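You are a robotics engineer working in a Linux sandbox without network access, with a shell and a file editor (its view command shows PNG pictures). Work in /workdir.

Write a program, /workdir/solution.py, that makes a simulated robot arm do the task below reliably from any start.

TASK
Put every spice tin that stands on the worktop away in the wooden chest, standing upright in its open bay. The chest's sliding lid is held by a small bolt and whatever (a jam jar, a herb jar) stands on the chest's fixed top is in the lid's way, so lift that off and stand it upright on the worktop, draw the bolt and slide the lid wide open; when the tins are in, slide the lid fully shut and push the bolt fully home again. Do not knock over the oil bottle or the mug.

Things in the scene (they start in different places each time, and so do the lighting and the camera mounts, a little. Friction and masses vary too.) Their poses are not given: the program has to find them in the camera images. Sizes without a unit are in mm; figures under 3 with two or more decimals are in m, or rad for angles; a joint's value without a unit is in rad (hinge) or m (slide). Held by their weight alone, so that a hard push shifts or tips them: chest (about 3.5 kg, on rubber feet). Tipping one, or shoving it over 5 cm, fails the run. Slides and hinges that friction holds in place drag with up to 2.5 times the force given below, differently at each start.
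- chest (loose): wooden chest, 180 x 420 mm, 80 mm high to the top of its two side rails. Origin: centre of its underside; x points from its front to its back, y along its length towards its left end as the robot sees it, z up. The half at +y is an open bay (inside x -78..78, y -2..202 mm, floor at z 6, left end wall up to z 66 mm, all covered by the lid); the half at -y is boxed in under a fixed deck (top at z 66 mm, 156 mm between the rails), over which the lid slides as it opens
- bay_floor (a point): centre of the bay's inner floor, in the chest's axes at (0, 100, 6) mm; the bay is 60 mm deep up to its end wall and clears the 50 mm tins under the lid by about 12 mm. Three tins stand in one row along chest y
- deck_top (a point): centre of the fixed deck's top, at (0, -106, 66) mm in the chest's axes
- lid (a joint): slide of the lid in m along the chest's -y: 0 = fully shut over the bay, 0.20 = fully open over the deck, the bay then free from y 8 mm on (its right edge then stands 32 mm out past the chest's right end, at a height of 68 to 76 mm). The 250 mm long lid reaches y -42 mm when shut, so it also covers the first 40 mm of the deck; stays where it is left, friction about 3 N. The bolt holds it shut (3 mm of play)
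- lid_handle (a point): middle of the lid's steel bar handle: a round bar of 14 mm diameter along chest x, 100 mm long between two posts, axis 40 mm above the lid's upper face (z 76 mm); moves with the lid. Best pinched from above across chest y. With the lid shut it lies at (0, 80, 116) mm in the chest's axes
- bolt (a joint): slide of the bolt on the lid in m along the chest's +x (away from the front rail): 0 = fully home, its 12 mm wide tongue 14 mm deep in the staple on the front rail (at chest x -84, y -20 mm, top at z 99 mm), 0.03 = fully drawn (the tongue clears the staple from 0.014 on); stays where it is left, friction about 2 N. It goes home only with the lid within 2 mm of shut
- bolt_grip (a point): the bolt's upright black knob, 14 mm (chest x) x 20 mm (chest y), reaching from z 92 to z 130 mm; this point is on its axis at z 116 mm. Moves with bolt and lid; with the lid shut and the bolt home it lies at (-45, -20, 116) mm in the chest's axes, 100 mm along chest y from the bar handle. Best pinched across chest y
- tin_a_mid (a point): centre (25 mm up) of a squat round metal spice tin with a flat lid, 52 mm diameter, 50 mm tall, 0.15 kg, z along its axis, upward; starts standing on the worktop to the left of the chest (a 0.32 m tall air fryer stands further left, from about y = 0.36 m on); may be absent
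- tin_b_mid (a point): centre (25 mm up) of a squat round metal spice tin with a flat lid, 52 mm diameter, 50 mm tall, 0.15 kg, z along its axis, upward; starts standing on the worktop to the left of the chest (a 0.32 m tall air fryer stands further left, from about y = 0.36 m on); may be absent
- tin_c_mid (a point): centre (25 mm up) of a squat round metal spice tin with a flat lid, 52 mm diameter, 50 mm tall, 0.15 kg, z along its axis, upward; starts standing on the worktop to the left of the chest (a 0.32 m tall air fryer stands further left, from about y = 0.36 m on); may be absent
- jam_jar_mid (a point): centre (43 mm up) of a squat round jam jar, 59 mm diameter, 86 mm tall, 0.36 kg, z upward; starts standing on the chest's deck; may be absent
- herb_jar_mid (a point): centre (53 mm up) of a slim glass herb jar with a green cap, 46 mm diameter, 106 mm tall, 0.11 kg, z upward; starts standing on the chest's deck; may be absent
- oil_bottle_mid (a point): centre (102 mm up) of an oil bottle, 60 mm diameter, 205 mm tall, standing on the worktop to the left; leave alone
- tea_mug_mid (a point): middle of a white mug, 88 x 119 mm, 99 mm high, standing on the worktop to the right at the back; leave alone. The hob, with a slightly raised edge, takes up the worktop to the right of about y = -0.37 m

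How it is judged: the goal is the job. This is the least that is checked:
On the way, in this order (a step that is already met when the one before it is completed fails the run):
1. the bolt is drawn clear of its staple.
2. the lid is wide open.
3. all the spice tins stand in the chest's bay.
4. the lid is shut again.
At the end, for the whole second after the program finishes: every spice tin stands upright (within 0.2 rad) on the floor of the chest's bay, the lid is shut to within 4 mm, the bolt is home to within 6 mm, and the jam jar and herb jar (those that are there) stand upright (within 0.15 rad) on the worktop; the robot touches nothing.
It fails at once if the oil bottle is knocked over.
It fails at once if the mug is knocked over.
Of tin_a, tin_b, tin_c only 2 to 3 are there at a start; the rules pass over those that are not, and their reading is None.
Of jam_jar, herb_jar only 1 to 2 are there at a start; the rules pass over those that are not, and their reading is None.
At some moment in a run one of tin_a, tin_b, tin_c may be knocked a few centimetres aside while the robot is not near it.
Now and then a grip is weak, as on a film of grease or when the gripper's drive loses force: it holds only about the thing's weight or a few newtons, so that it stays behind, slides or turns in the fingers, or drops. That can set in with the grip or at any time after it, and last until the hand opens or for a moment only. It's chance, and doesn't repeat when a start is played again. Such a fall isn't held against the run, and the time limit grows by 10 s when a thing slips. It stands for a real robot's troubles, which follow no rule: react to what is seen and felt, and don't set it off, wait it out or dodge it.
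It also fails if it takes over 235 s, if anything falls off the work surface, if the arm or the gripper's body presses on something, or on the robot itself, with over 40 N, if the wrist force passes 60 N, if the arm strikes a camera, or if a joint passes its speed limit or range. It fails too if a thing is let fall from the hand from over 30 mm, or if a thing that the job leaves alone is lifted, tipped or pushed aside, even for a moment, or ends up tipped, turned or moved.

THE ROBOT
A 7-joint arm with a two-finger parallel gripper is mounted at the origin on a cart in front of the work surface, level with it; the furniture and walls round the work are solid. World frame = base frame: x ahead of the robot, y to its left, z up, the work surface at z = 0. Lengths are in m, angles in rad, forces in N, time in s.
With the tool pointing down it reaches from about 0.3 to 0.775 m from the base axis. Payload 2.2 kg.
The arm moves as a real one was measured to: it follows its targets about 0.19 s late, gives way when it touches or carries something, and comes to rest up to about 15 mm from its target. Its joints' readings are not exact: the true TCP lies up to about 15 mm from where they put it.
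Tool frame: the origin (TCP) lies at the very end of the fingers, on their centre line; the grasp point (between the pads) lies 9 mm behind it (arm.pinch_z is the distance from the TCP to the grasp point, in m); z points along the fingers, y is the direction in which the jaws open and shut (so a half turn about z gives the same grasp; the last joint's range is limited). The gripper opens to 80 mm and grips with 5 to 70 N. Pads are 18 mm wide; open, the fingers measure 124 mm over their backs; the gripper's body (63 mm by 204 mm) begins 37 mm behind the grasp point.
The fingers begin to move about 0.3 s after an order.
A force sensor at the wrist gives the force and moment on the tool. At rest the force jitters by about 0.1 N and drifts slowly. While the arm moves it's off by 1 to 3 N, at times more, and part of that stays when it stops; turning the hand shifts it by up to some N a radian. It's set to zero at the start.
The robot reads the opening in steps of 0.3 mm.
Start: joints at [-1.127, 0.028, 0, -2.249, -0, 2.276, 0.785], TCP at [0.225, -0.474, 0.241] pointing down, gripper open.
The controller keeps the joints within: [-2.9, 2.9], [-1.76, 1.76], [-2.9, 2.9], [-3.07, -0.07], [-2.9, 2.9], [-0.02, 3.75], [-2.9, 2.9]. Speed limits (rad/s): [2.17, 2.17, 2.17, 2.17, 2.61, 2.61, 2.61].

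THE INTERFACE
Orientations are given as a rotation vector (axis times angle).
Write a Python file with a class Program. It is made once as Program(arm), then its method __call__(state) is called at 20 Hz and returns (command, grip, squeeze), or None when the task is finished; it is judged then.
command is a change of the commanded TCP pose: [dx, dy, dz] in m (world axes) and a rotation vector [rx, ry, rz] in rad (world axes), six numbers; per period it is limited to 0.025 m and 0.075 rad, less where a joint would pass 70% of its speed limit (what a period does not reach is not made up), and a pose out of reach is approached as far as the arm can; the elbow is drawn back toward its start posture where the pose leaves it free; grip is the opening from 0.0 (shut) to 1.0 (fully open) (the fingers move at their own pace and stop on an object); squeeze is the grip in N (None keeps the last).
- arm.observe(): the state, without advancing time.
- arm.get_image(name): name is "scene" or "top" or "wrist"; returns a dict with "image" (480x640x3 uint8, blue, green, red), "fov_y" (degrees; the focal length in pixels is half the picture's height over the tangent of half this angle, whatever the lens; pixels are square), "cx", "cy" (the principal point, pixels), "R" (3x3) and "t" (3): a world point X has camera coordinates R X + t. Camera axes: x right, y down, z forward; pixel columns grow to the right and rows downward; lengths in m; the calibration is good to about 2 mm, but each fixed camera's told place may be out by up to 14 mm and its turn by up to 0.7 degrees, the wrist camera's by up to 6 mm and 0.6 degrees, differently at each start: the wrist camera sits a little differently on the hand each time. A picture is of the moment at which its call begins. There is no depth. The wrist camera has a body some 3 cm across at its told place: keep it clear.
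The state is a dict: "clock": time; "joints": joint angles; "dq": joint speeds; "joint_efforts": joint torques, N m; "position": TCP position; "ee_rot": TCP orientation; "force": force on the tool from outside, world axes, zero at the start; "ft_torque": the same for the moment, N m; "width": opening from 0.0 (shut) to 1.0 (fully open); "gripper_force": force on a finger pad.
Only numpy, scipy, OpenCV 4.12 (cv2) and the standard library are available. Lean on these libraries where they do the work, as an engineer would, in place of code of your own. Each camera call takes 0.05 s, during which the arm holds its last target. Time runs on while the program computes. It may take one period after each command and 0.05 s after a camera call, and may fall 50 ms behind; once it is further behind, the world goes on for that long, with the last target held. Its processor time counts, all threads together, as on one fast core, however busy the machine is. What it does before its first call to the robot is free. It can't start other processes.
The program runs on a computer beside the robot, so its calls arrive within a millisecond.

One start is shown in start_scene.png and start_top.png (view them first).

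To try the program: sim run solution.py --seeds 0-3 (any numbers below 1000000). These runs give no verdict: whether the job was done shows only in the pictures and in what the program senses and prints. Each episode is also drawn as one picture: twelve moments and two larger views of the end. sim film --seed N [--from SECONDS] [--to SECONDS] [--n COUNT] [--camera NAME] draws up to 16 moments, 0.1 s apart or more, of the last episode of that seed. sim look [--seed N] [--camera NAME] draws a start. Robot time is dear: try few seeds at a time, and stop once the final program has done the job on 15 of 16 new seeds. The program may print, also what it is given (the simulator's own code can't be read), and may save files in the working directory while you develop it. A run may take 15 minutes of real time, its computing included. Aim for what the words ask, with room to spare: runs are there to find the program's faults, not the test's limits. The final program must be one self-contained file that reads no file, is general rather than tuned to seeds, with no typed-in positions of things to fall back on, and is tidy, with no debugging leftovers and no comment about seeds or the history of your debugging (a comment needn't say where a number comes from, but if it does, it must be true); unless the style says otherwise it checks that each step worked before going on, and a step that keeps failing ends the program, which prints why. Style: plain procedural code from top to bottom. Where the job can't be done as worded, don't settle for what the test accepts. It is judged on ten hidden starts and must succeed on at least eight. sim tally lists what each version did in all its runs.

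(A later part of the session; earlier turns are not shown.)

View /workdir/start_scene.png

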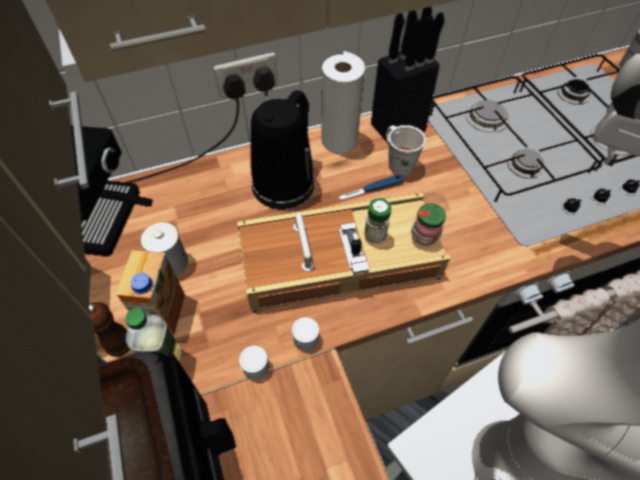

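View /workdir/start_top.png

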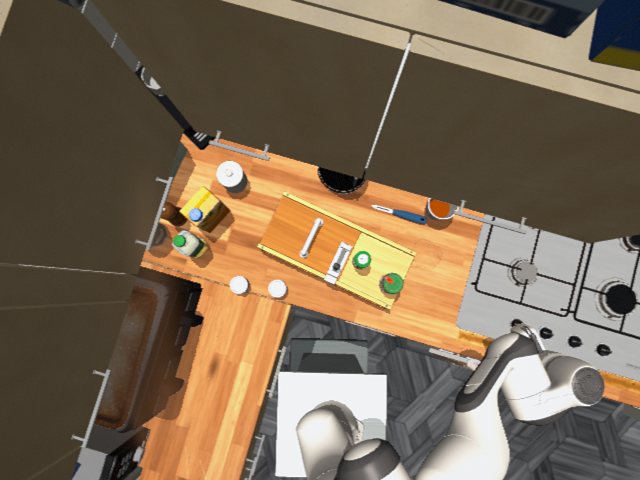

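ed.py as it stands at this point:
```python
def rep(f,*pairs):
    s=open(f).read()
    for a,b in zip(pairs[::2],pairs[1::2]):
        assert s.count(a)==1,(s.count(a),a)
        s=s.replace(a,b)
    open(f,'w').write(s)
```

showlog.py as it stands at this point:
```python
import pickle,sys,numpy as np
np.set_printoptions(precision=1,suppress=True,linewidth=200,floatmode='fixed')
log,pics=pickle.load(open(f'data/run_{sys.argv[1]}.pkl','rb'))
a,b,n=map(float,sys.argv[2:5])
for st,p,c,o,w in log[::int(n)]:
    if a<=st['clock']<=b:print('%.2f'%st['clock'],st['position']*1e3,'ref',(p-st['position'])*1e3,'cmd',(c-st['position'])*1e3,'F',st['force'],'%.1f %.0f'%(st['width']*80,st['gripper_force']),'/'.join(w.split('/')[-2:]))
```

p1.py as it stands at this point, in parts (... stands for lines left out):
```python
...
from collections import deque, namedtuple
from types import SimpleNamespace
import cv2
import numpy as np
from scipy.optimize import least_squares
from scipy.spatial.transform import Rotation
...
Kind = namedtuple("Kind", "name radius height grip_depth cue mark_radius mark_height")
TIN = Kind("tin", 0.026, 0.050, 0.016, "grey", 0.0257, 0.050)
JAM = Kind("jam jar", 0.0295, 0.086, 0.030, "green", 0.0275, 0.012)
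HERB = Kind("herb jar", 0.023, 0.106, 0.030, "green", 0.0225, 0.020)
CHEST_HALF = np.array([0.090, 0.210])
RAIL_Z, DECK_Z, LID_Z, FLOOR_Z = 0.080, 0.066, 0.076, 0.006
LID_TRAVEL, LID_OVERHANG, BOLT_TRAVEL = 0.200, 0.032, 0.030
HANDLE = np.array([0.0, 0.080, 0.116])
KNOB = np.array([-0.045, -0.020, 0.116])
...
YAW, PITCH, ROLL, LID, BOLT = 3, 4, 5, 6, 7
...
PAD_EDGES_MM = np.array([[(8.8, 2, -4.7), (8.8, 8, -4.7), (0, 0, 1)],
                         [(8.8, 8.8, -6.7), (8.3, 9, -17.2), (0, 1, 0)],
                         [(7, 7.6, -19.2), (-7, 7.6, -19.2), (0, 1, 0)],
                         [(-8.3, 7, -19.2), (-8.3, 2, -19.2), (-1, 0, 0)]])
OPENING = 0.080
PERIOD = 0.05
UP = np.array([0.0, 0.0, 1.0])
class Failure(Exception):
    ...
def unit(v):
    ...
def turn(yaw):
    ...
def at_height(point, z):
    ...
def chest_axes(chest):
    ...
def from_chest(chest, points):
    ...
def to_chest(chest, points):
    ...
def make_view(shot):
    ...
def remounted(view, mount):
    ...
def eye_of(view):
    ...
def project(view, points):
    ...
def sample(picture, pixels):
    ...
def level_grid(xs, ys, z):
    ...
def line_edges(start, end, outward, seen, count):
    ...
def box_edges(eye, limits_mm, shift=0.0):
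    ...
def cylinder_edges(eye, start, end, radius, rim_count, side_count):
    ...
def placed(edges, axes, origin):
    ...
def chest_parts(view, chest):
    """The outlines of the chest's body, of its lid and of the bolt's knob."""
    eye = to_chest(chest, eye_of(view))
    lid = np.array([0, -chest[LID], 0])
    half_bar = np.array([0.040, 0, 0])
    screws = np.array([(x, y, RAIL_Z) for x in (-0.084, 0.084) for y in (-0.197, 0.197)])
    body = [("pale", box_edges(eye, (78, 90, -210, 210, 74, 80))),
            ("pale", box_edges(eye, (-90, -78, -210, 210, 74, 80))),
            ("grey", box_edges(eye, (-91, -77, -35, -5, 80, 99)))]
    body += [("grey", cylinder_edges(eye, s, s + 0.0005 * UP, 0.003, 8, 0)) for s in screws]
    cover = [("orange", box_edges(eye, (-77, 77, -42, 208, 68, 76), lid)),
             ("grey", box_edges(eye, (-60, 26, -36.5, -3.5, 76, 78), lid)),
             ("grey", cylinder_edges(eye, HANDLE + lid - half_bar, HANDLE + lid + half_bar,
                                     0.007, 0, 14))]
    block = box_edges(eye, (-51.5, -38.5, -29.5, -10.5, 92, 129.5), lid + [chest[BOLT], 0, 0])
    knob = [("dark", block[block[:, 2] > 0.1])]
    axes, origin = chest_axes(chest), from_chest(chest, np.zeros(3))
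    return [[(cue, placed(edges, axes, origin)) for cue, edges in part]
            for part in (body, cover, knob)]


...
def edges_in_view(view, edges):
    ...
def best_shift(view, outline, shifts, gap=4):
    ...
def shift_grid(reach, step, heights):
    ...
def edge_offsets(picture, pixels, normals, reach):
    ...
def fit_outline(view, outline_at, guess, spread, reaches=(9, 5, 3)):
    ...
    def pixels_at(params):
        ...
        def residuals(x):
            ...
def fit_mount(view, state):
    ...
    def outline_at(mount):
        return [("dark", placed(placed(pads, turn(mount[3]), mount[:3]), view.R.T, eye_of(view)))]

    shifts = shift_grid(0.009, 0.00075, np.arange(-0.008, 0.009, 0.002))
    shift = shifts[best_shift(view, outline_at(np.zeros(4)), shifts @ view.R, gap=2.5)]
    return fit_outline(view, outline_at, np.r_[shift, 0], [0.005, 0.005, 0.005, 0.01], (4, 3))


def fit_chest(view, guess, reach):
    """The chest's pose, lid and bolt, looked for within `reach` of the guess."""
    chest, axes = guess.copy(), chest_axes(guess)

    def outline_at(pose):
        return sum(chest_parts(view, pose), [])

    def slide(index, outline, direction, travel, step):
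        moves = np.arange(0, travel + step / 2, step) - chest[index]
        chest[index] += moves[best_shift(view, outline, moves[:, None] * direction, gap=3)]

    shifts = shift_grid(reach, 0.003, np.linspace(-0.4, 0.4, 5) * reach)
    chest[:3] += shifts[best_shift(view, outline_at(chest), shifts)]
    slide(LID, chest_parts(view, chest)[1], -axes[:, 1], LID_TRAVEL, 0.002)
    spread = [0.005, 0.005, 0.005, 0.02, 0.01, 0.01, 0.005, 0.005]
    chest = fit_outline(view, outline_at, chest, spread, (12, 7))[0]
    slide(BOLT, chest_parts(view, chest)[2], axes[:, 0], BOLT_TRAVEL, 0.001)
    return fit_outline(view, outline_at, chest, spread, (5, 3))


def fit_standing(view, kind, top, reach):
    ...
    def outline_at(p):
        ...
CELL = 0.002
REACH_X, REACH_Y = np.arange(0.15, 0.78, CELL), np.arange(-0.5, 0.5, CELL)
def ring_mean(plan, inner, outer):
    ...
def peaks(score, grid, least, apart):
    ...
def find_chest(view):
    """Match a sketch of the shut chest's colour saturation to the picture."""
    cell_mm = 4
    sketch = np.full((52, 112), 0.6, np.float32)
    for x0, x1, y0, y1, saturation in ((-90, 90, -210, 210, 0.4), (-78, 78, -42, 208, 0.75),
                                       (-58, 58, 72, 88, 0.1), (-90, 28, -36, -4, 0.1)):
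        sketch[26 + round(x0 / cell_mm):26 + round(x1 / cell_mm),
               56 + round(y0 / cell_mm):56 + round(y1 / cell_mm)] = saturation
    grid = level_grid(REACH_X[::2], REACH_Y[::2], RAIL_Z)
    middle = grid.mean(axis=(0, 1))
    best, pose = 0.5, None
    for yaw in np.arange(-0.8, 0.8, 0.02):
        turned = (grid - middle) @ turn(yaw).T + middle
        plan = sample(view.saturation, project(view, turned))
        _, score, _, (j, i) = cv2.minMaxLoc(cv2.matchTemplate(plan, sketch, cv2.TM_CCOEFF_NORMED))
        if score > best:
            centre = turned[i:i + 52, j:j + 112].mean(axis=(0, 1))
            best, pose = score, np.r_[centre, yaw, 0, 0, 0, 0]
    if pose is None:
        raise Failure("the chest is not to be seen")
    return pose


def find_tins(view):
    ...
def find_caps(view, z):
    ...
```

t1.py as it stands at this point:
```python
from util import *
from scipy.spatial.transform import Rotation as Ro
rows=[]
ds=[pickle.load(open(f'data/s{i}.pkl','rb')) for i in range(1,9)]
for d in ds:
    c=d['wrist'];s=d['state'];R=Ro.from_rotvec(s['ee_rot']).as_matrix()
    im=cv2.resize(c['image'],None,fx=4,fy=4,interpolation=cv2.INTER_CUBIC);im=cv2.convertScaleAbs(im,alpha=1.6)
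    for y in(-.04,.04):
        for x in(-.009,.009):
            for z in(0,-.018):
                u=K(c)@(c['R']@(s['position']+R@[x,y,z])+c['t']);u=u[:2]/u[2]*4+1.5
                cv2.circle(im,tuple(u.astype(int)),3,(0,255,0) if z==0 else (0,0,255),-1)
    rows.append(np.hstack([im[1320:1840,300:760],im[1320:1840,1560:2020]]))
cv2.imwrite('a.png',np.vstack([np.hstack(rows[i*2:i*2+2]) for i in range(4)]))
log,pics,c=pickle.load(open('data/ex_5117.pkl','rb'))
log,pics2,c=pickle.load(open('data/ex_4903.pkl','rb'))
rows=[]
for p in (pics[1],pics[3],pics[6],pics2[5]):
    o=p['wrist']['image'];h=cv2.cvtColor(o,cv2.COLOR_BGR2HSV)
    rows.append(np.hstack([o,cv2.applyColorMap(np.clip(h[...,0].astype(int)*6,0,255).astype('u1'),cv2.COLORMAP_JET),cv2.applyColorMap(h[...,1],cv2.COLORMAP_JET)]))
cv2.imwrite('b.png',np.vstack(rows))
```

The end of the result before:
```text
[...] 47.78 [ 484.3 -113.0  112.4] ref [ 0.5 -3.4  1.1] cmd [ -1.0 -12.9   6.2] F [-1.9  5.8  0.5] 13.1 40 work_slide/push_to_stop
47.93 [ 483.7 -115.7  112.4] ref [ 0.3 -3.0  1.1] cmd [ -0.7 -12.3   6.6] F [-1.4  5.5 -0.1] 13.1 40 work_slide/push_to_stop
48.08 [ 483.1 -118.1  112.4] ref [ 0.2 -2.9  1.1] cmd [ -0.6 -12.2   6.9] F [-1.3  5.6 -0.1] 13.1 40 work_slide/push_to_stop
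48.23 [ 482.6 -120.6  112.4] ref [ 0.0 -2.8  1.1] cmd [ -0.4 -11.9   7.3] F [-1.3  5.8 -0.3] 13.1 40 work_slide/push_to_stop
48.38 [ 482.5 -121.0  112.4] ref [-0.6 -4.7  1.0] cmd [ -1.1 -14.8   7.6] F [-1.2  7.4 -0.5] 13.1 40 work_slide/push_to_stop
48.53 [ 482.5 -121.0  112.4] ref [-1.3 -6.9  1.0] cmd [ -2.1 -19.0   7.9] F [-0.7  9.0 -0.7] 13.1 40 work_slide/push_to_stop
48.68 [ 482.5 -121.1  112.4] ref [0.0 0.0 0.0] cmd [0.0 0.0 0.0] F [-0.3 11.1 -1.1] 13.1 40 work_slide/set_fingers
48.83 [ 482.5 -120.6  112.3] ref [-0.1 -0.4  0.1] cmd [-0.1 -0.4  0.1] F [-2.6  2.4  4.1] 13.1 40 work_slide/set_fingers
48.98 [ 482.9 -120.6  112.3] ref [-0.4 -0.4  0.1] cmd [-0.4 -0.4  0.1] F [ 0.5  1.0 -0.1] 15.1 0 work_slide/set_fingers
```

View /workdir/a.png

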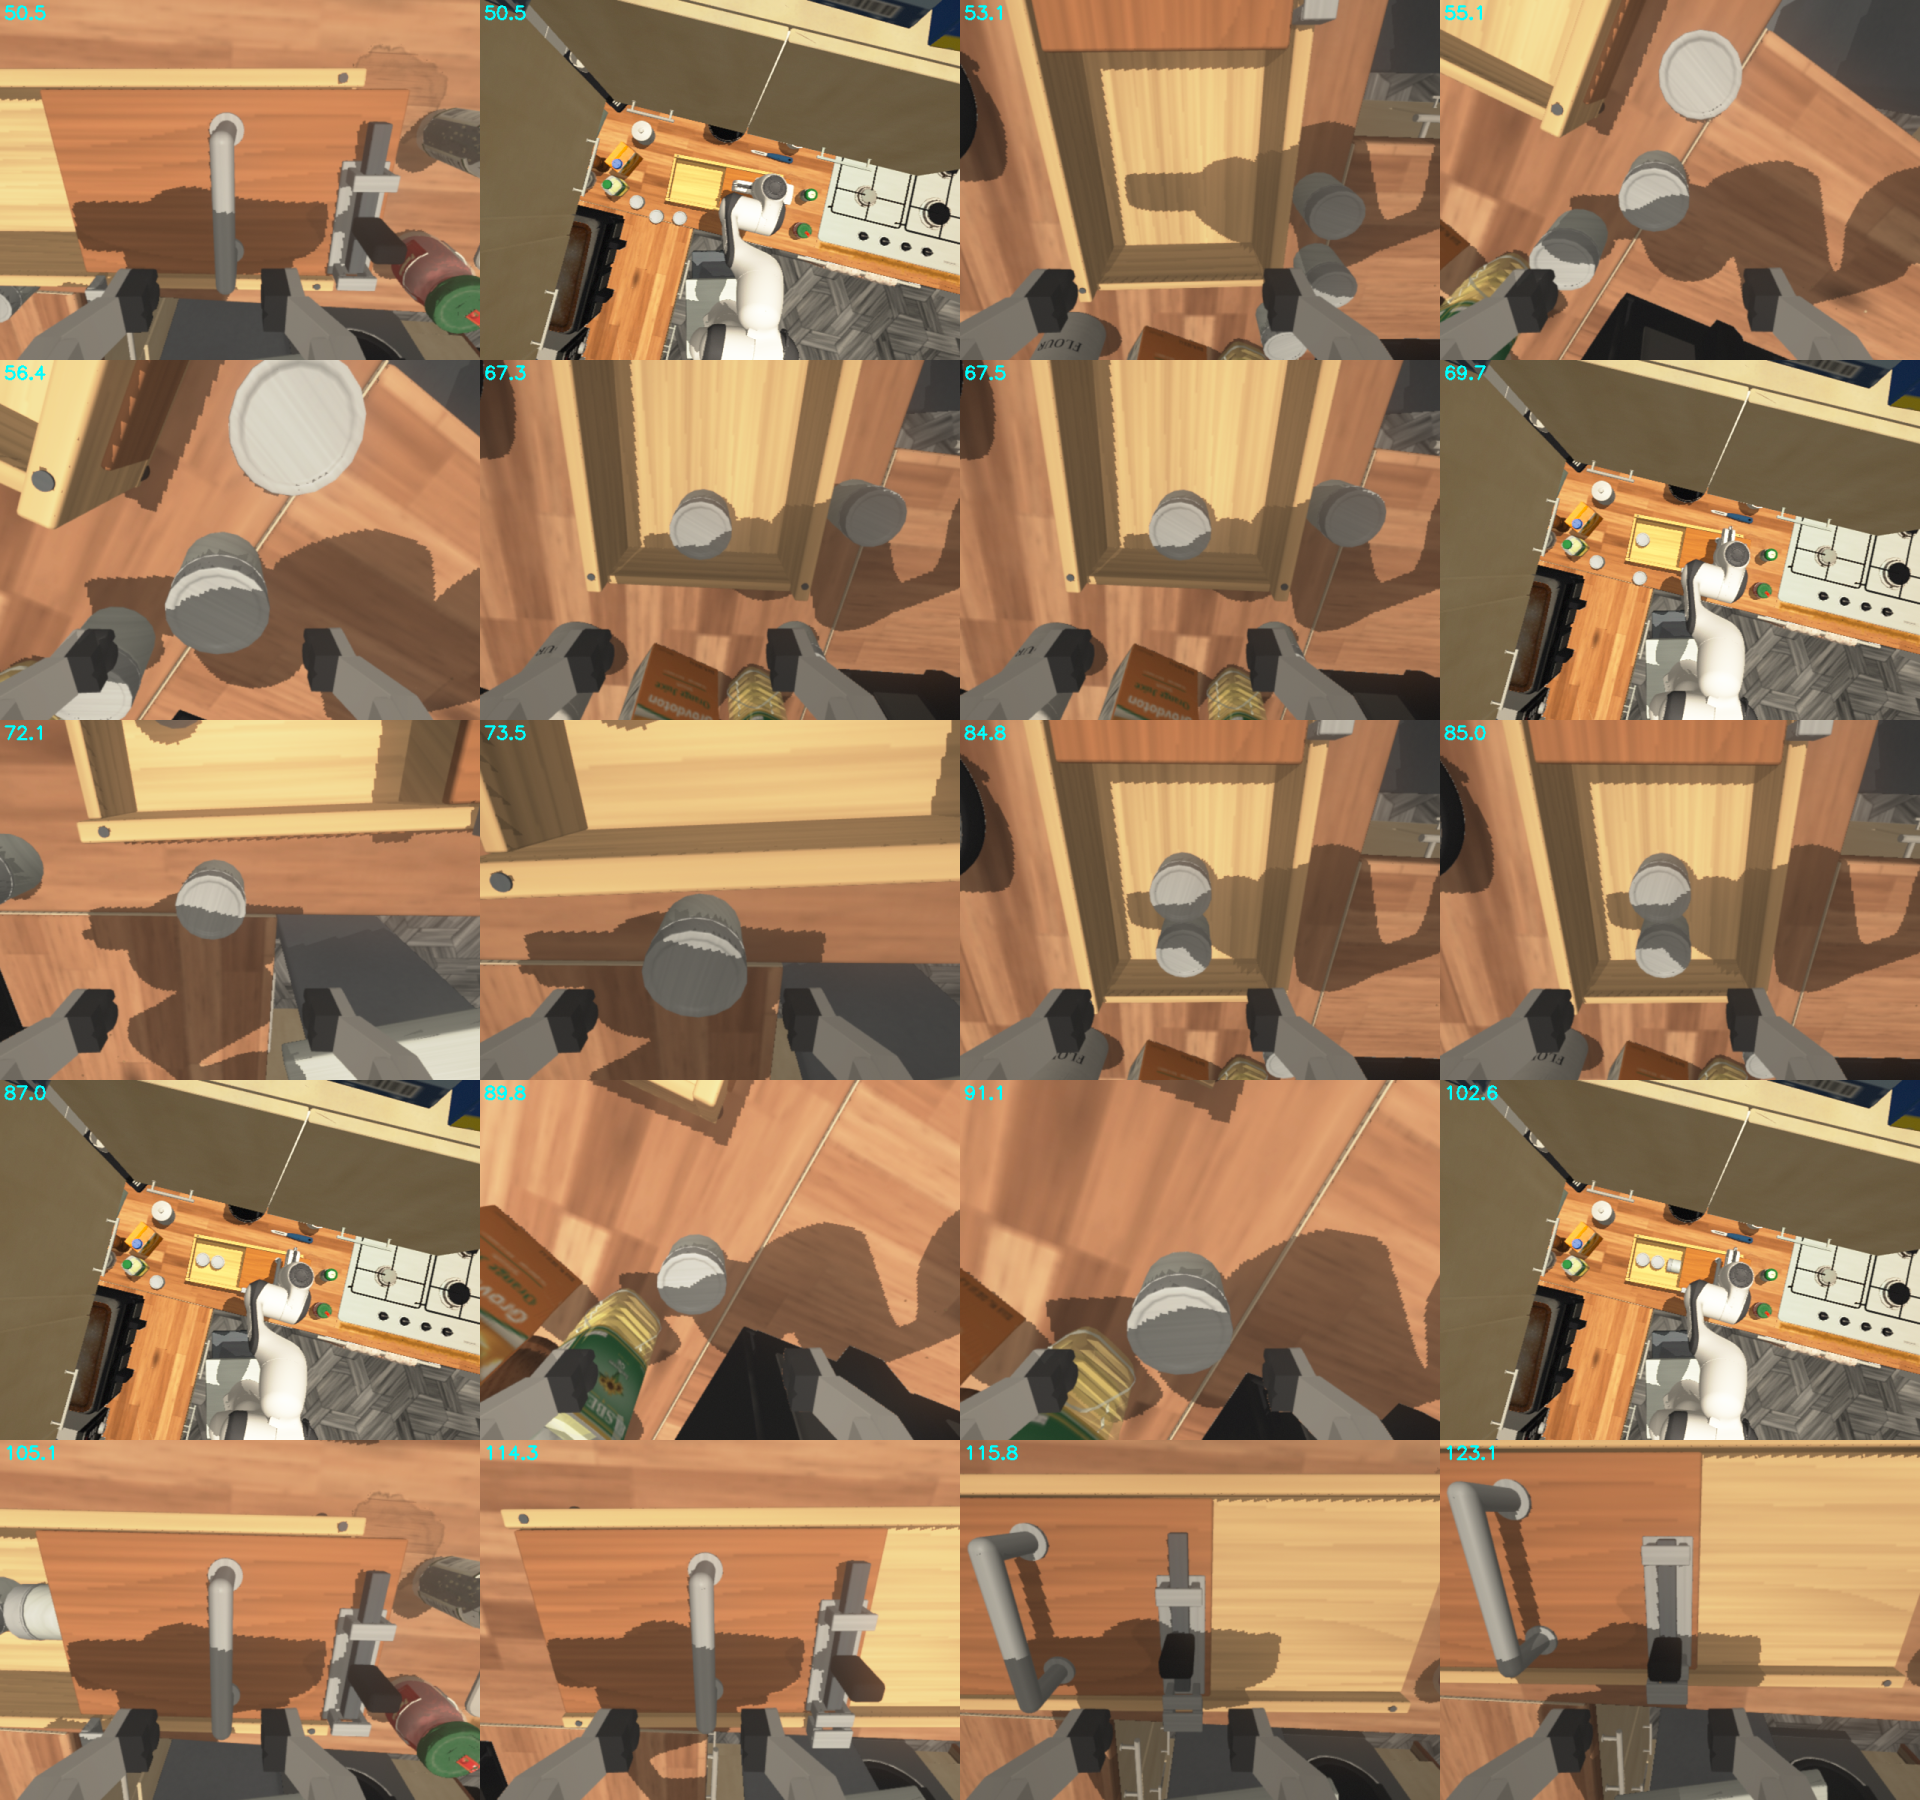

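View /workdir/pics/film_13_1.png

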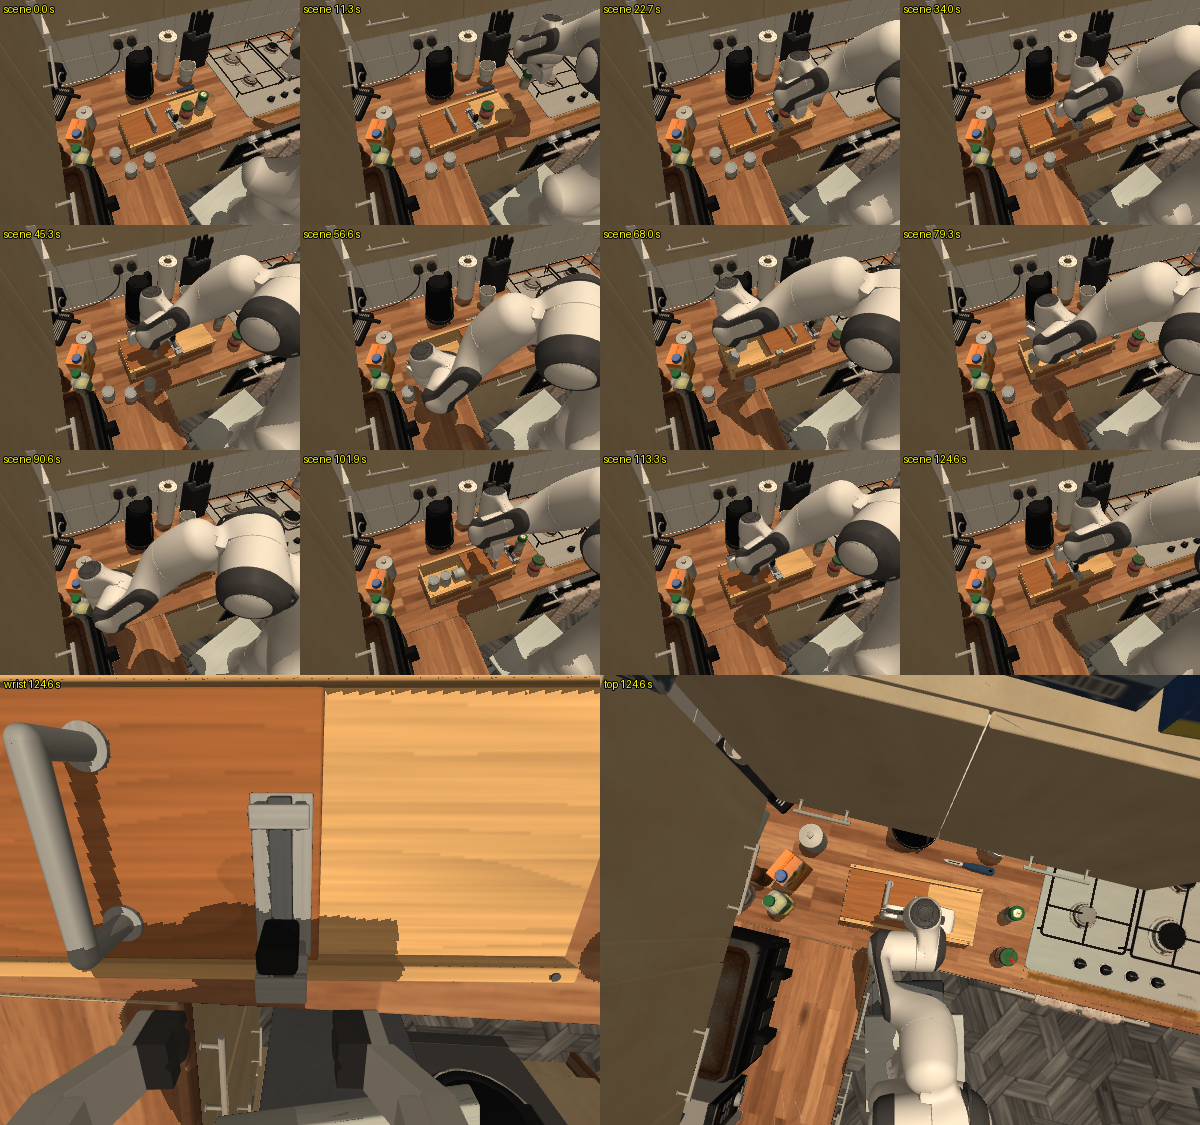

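```bash
cd /workdir; cp data/run_664438.pkl data/keep_1.pkl; python3 - <<'E'
from ed import rep
rep('p1.py','''            ("grey", box_edges(eye, (-91''','''            ("pale", box_edges(eye, (-78, 78, 202, 210, 60, 66))),
            ("grey", box_edges(eye, (-91''',
'''def fit_chest(view, guess, reach):
    """The chest's pose, lid and bolt, looked for within `reach` of the guess."""''','''def fit_chest(view, guess, reach, loose=None):
    """The chest's pose within `reach` of the guess; the joint `loose` may be anywhere."""''',
'''    slide(LID, chest_parts(view, chest)[1], -axes[:, 1], LID_TRAVEL, 0.002)
    spread = [0.005, 0.005, 0.005, 0.02, 0.01, 0.01, 0.005, 0.005]
''','''    if loose == LID:
        slide(chest_parts(view, chest)[1], -axes[:, 1], LID_TRAVEL, 0.002)
    spread = [0.005, 0.005, 0.005, 0.02, 0.01, 0.01]
    spread += [0.005 if joint == loose else 0.00001 for joint in (LID, BOLT)]
''','''    slide(BOLT, chest_parts''','''    if loose == BOLT:
        slide(chest_parts''','def slide(index, outline','def slide(outline','step) - chest[index]','step) - chest[loose]','chest[index] +=','chest[loose] +=',
'''        raise Failure("the chest is not to be seen")
    return pose
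''','''        raise Failure("the chest is not to be seen")
    return fit_outline(view, lambda chest: sum(chest_parts(view, chest), []), pose,
                       [0.01, 0.01, 0.01, 0.03, 1e-5, 1e-5, 1e-5, 1e-5], (3, 2))[0]
''')
E
cat > t5.py <<'E'
from p1 import *
import pickle
np.set_printoptions(precision=1,suppress=True,linewidth=200)
log,pics=pickle.load(open('data/keep_1.pkl','rb'))
m,_=fit_mount(make_view(pics[0][2]),pics[0][1])
def get(t,n='wrist'):return min((p for p in pics if p[0]==n),key=lambda p:abs(p[1]['clock']-t))[2]
for t in(53.1,67.3,84.8):
    ch,q=fit_chest(remounted(make_view(get(t)),m),np.array([505,-5,82,-200,0,0,200,30])/1e3,.012);print(ch*1e3,q)
out=[]
for i in range(1,9):
    d=pickle.load(open(f'data/s{i}.pkl','rb'));v=make_view(d['top']);c=find_chest(v);print(c*1e3)
    if i==1:
        v=make_view(get(50.5,'top'));v.t=v.t-v.R@(ch[:3]-c[:3]);print(np.array(find_tins(v))*1e3)
    g=level_grid(REACH_X,REACH_Y,0);px=project(v,g);s=sample(v.saturation,px);w=sample(v.wood,px)>.5;y=sample(v.cues['pale'],px)/4
    s0=np.median(s[w]);y0=np.median(y[w])
    free=w&(abs(s-s0)<.11)&(abs(y-y0)<.25);print(s0,y0)
    im=sample(d['top']['image'],px);bad=cv2.morphologyEx(cv2.medianBlur((~free).astype('u1'),5),cv2.MORPH_OPEN,np.ones((7,7)))>0
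    im[bad]=im[bad]//2+np.array([120,0,0],'u1');out.append(im[::-1,::-1])
z=cv2.resize(get(105.1)[130:270,:110],(500,630),interpolation=cv2.INTER_CUBIC)
z2=cv2.resize(cv2.convertScaleAbs(get(73.5)[210:410,200:370],alpha=1.6),(500,630),interpolation=cv2.INTER_CUBIC)
A=np.vstack([np.hstack(out[i*2:i*2+2]) for i in range(4)])
cv2.imwrite('a.png',np.hstack([A[:1260],np.vstack([z,z2])]))
E
python3 t5.py; python3 showlog.py 664438 88.5 95 4
```

View /workdir/a.png

```text
[ 510.8   -3.9   84.2 -203.3  -17.3   -5.2  200.    30. ] 0.5972222222222222
[ 512.1   -4.6   83.6 -200.7  -17.8    3.7  200.    30. ] 0.6105263157894737
[ 510.7   -4.2   83.9 -203.6  -18.3   -2.7  200.    30. ] 0.5
[ 492.8   21.4   77.8 -211.9   -0.     0.     0.     0. ]
[[398. 168.  50.]
 [406. 258.  50.]
 [464. 330.  50.]
 [518. -62.  50.]]
0.5945351 0.4790775
[ 514.4  -29.1   90.4 -219.4   -0.     0.    -0.    -0. ]
0.5710428 0.4764833
[ 492.1  -37.3   88.2 -290.5   -0.     0.    -0.     0. ]
0.5523866 0.456172
[ 496.2  -26.    70.9 -348.6   -0.     0.     0.     0. ]
0.56631565 0.509087
[ 506.   -16.8   74.1 -376.3   -0.    -0.    -0.     0. ]
0.59115773 0.4984704
[ 503.1  -27.    84.  -332.3   -0.    -0.    -0.     0. ]
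0.5426818 0.46173674
[ 509.9    0.3   81.5 -364.8   -0.     0.    -0.     0. ]
0.5644022 0.47853574
[ 513.2  -12.9   86.  -397.8   -0.     0.     0.     0. ]
0.6103238 0.5030749
88.68 [446.6 170.7 159.5] ref [ 10.5  68.8 -12.8] cmd [ 10.1  72.8 -12.8] F [ 1.0  0.7 -0.0] 80.0 0 go_above/move
88.88 [449.5 231.1 154.1] ref [  8.0  53.6 -10.8] cmd [  6.9  57.2 -10.5] F [-0.1  1.0  0.8] 80.0 0 go_above/move
89.08 [451.0 279.0 147.9] ref [ 6.8 34.3 -6.8] cmd [ 5.6 37.0 -5.6] F [-0.3  0.5 -1.1] 80.0 0 go_above/move
89.28 [451.3 311.2 144.6] ref [ 6.7 14.7 -4.5] cmd [ 6.3 16.3 -3.3] F [-0.3  0.3 -0.2] 80.0 0 go_above/move
89.48 [453.8 325.4 142.8] ref [ 4.2  2.6 -2.8] cmd [ 4.7  3.9 -2.4] F [-0.3  0.4  0.0] 80.0 0 go_above/move
89.68 [456.7 327.4 141.1] ref [ 1.3  0.6 -1.1] cmd [ 2.0  2.0 -0.8] F [-0.0 -0.0  0.1] 80.0 0 wrist_view/pause
89.93 [458.7 326.4 140.4] ref [-0.5  1.9 -2.2] cmd [-0.9  4.3 -1.7] F [-0.2  0.0  0.1] 80.0 0 pick_up/move
90.13 [458.2 326.8 139.6] ref [  1.7   3.8 -15.7] cmd [  1.3   6.6 -15.8] F [-0.4 -0.1  0.0] 80.0 0 pick_up/move
90.33 [456.9 326.7 130.9] ref [  5.7   7.9 -31.5] cmd [  6.7  11.9 -34.3] F [ 0.0 -0.0  0.8] 80.0 0 pick_up/move
90.53 [458.7 329.7 108.8] ref [  6.3   8.3 -30.3] cmd [  7.9  13.1 -34.7] F [0.2 0.5 0.3] 80.0 0 pick_up/move
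90.73 [461.3 333.9  81.9] ref [  4.5   5.3 -10.4] cmd [  6.8  10.7 -13.4] F [-0.2  0.3 -0.4] 80.0 0 pick_up/move
90.93 [464.1 337.0  69.1] ref [1.6 2.2 2.4] cmd [4.4 8.3 2.0] F [-0.2 -0.0 -0.5] 80.0 0 pick_up/move
91.13 [466.8 339.4  70.2] ref [-1.1 -0.2  1.2] cmd [0.5 5.0 0.8] F [-0.2  0.2  0.4] 80.0 0 pick_up/move
91.38 [467.4 340.0  70.7] ref [-1.9 -0.7 -4.1] cmd [-1.3  3.9 -4.3] F [-0.2  0.1  0.4] 80.0 0 pick_up/move
91.58 [467.7 340.7  70.2] ref [ -2.7  -1.0 -16.4] cmd [ -2.8   3.2 -18.6] F [ 0.2 -0.2  1.0] 80.0 0 pick_up/move
91.78 [466.6 340.9  60.3] ref [ -2.2  -0.8 -19.5] cmd [ -2.4   3.2 -23.9] F [-0.1 -0.4  0.5] 80.0 0 pick_up/move
91.98 [464.0 339.9  42.8] ref [ 0.2  0.3 -6.7] cmd [  0.7   4.7 -10.5] F [ 0.1  0.2 -0.1] 80.0 0 pick_up/move
92.18 [462.4 339.1  33.5] ref [1.7 1.1 2.5] cmd [3.5 6.3 1.2] F [ 0.1  0.1 -0.7] 80.0 0 pick_up/move
92.38 [463.8 340.1  34.3] ref [0.4 0.0 1.7] cmd [2.2 5.1 1.1] F [-0.1  0.1  0.0] 80.0 0 pick_up/move
92.58 [464.8 341.0  35.2] ref [-0.6 -0.8  0.9] cmd [1.1 4.3 0.3] F [ 0.1 -0.0  0.0] 80.0 0 pick_up/set_fingers
92.78 [464.8 341.0  35.1] ref [-0.6 -0.8  0.9] cmd [1.2 4.3 0.3] F [ 0.2 -0.0 -0.2] 77.9 0 pick_up/set_fingers
92.98 [464.8 340.9  35.1] ref [-0.6 -0.8  0.9] cmd [1.2 4.3 0.4] F [0.0 0.1 0.3] 59.3 0 pick_up/set_fingers
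93.18 [464.9 340.8  35.1] ref [-0.7 -0.6  0.9] cmd [1.0 4.5 0.4] F [-0.0 -0.0  0.2] 51.0 40 pick_up/set_fingers
93.38 [465.0 340.7  35.1] ref [-0.8 -0.5  4.9] cmd [0.1 4.1 4.5] F [-0.2  0.1  0.8] 51.0 40 carry_and_set_down/move
93.58 [465.1 340.7  35.2] ref [-0.9 -0.5 23.8] cmd [-0.2  4.0 25.3] F [-0.0 -0.3 -1.6] 51.0 40 carry_and_set_down/move
93.78 [468.7 342.5  44.2] ref [-4.6 -2.3 45.4] cmd [-5.5  1.4 51.6] F [ 0.1 -0.6 -2.6] 51.0 40 carry_and_set_down/move
93.98 [469.7 342.2  72.8] ref [-5.5 -2.0 45.7] cmd [-7.1  1.7 53.6] F [-2.3 -3.2 -3.4] 51.0 40 carry_and_set_down/move
94.18 [469.4 342.0 108.0] ref [-5.2 -1.9 25.5] cmd [-7.2  1.7 32.0] F [-1.6 -2.6 -1.6] 51.0 40 carry_and_set_down/move
94.38 [470.6 345.2 132.7] ref [-6.5 -5.1  2.6] cmd [-11.3  -4.2   6.6] F [-0.0 -0.3 -0.2] 51.0 40 carry_and_set_down/move
94.58 [467.5 343.8 135.5] ref [-3.0 -5.9 -0.3] cmd [-8.9 -6.8  2.9] F [-0.1  0.3 -1.4] 51.0 40 carry_and_set_down/move
94.78 [465.2 339.5 131.7] ref [  1.0 -10.8   3.5] cmd [ -4.3 -11.6   9.0] F [-0.0  0.3 -1.1] 51.0 40 carry_and_set_down/move
94.98 [467.4 332.6 131.4] ref [  2.1 -22.9   3.8] cmd [ -3.6 -25.1  10.1] F [ 0.3  0.2 -1.2] 51.0 40 carry_and_set_down/move
Traceback (most recent call last):
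  File "/workdir/t5.py", line 19, in <module>
    z=cv2.resize(get(105.1)[130:270,:110],(500,630),interpolation=cv2.INTER_CUBIC)
                 ~~~~~~~~~~^^^^^^^^^^^^^^
KeyError: (slice(130, 270, None), slice(None, 110, None))
```

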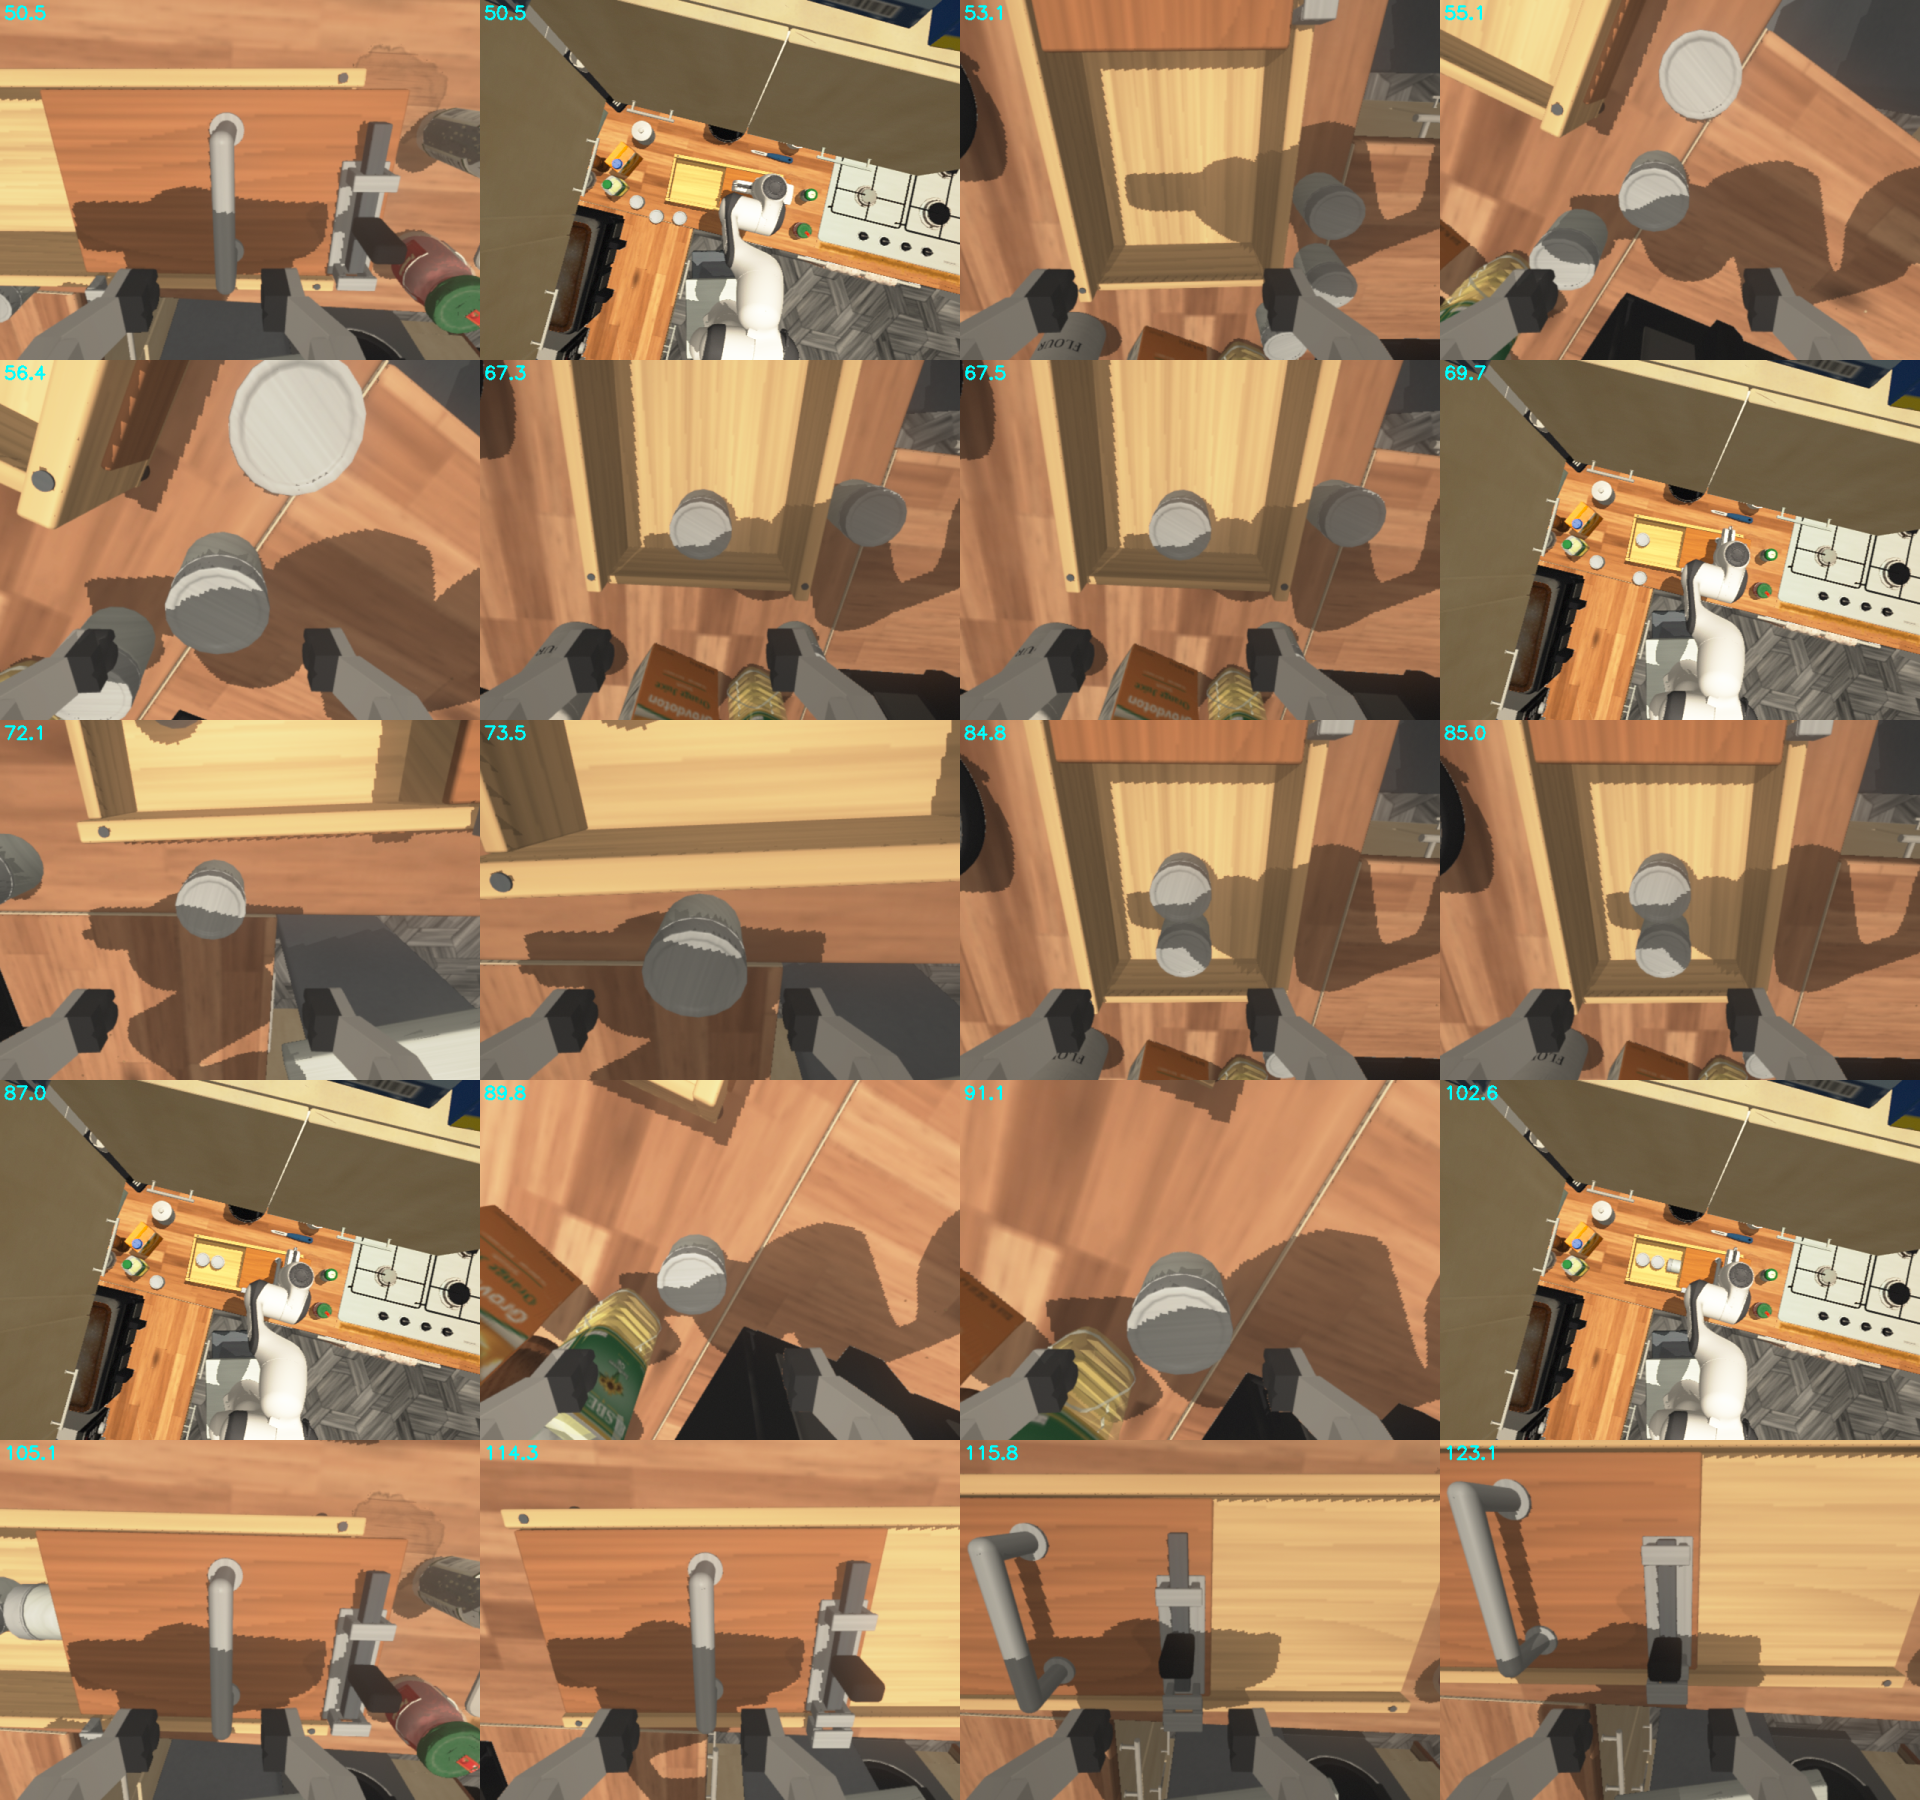

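```bash
cd /workdir; sed -i "s/get(105.1)\[/get(105.1)['image'][/; s/get(73.5)\[/get(73.5)['image'][/" t5.py; python3 t5.py >/dev/null
```

View /workdir/a.png

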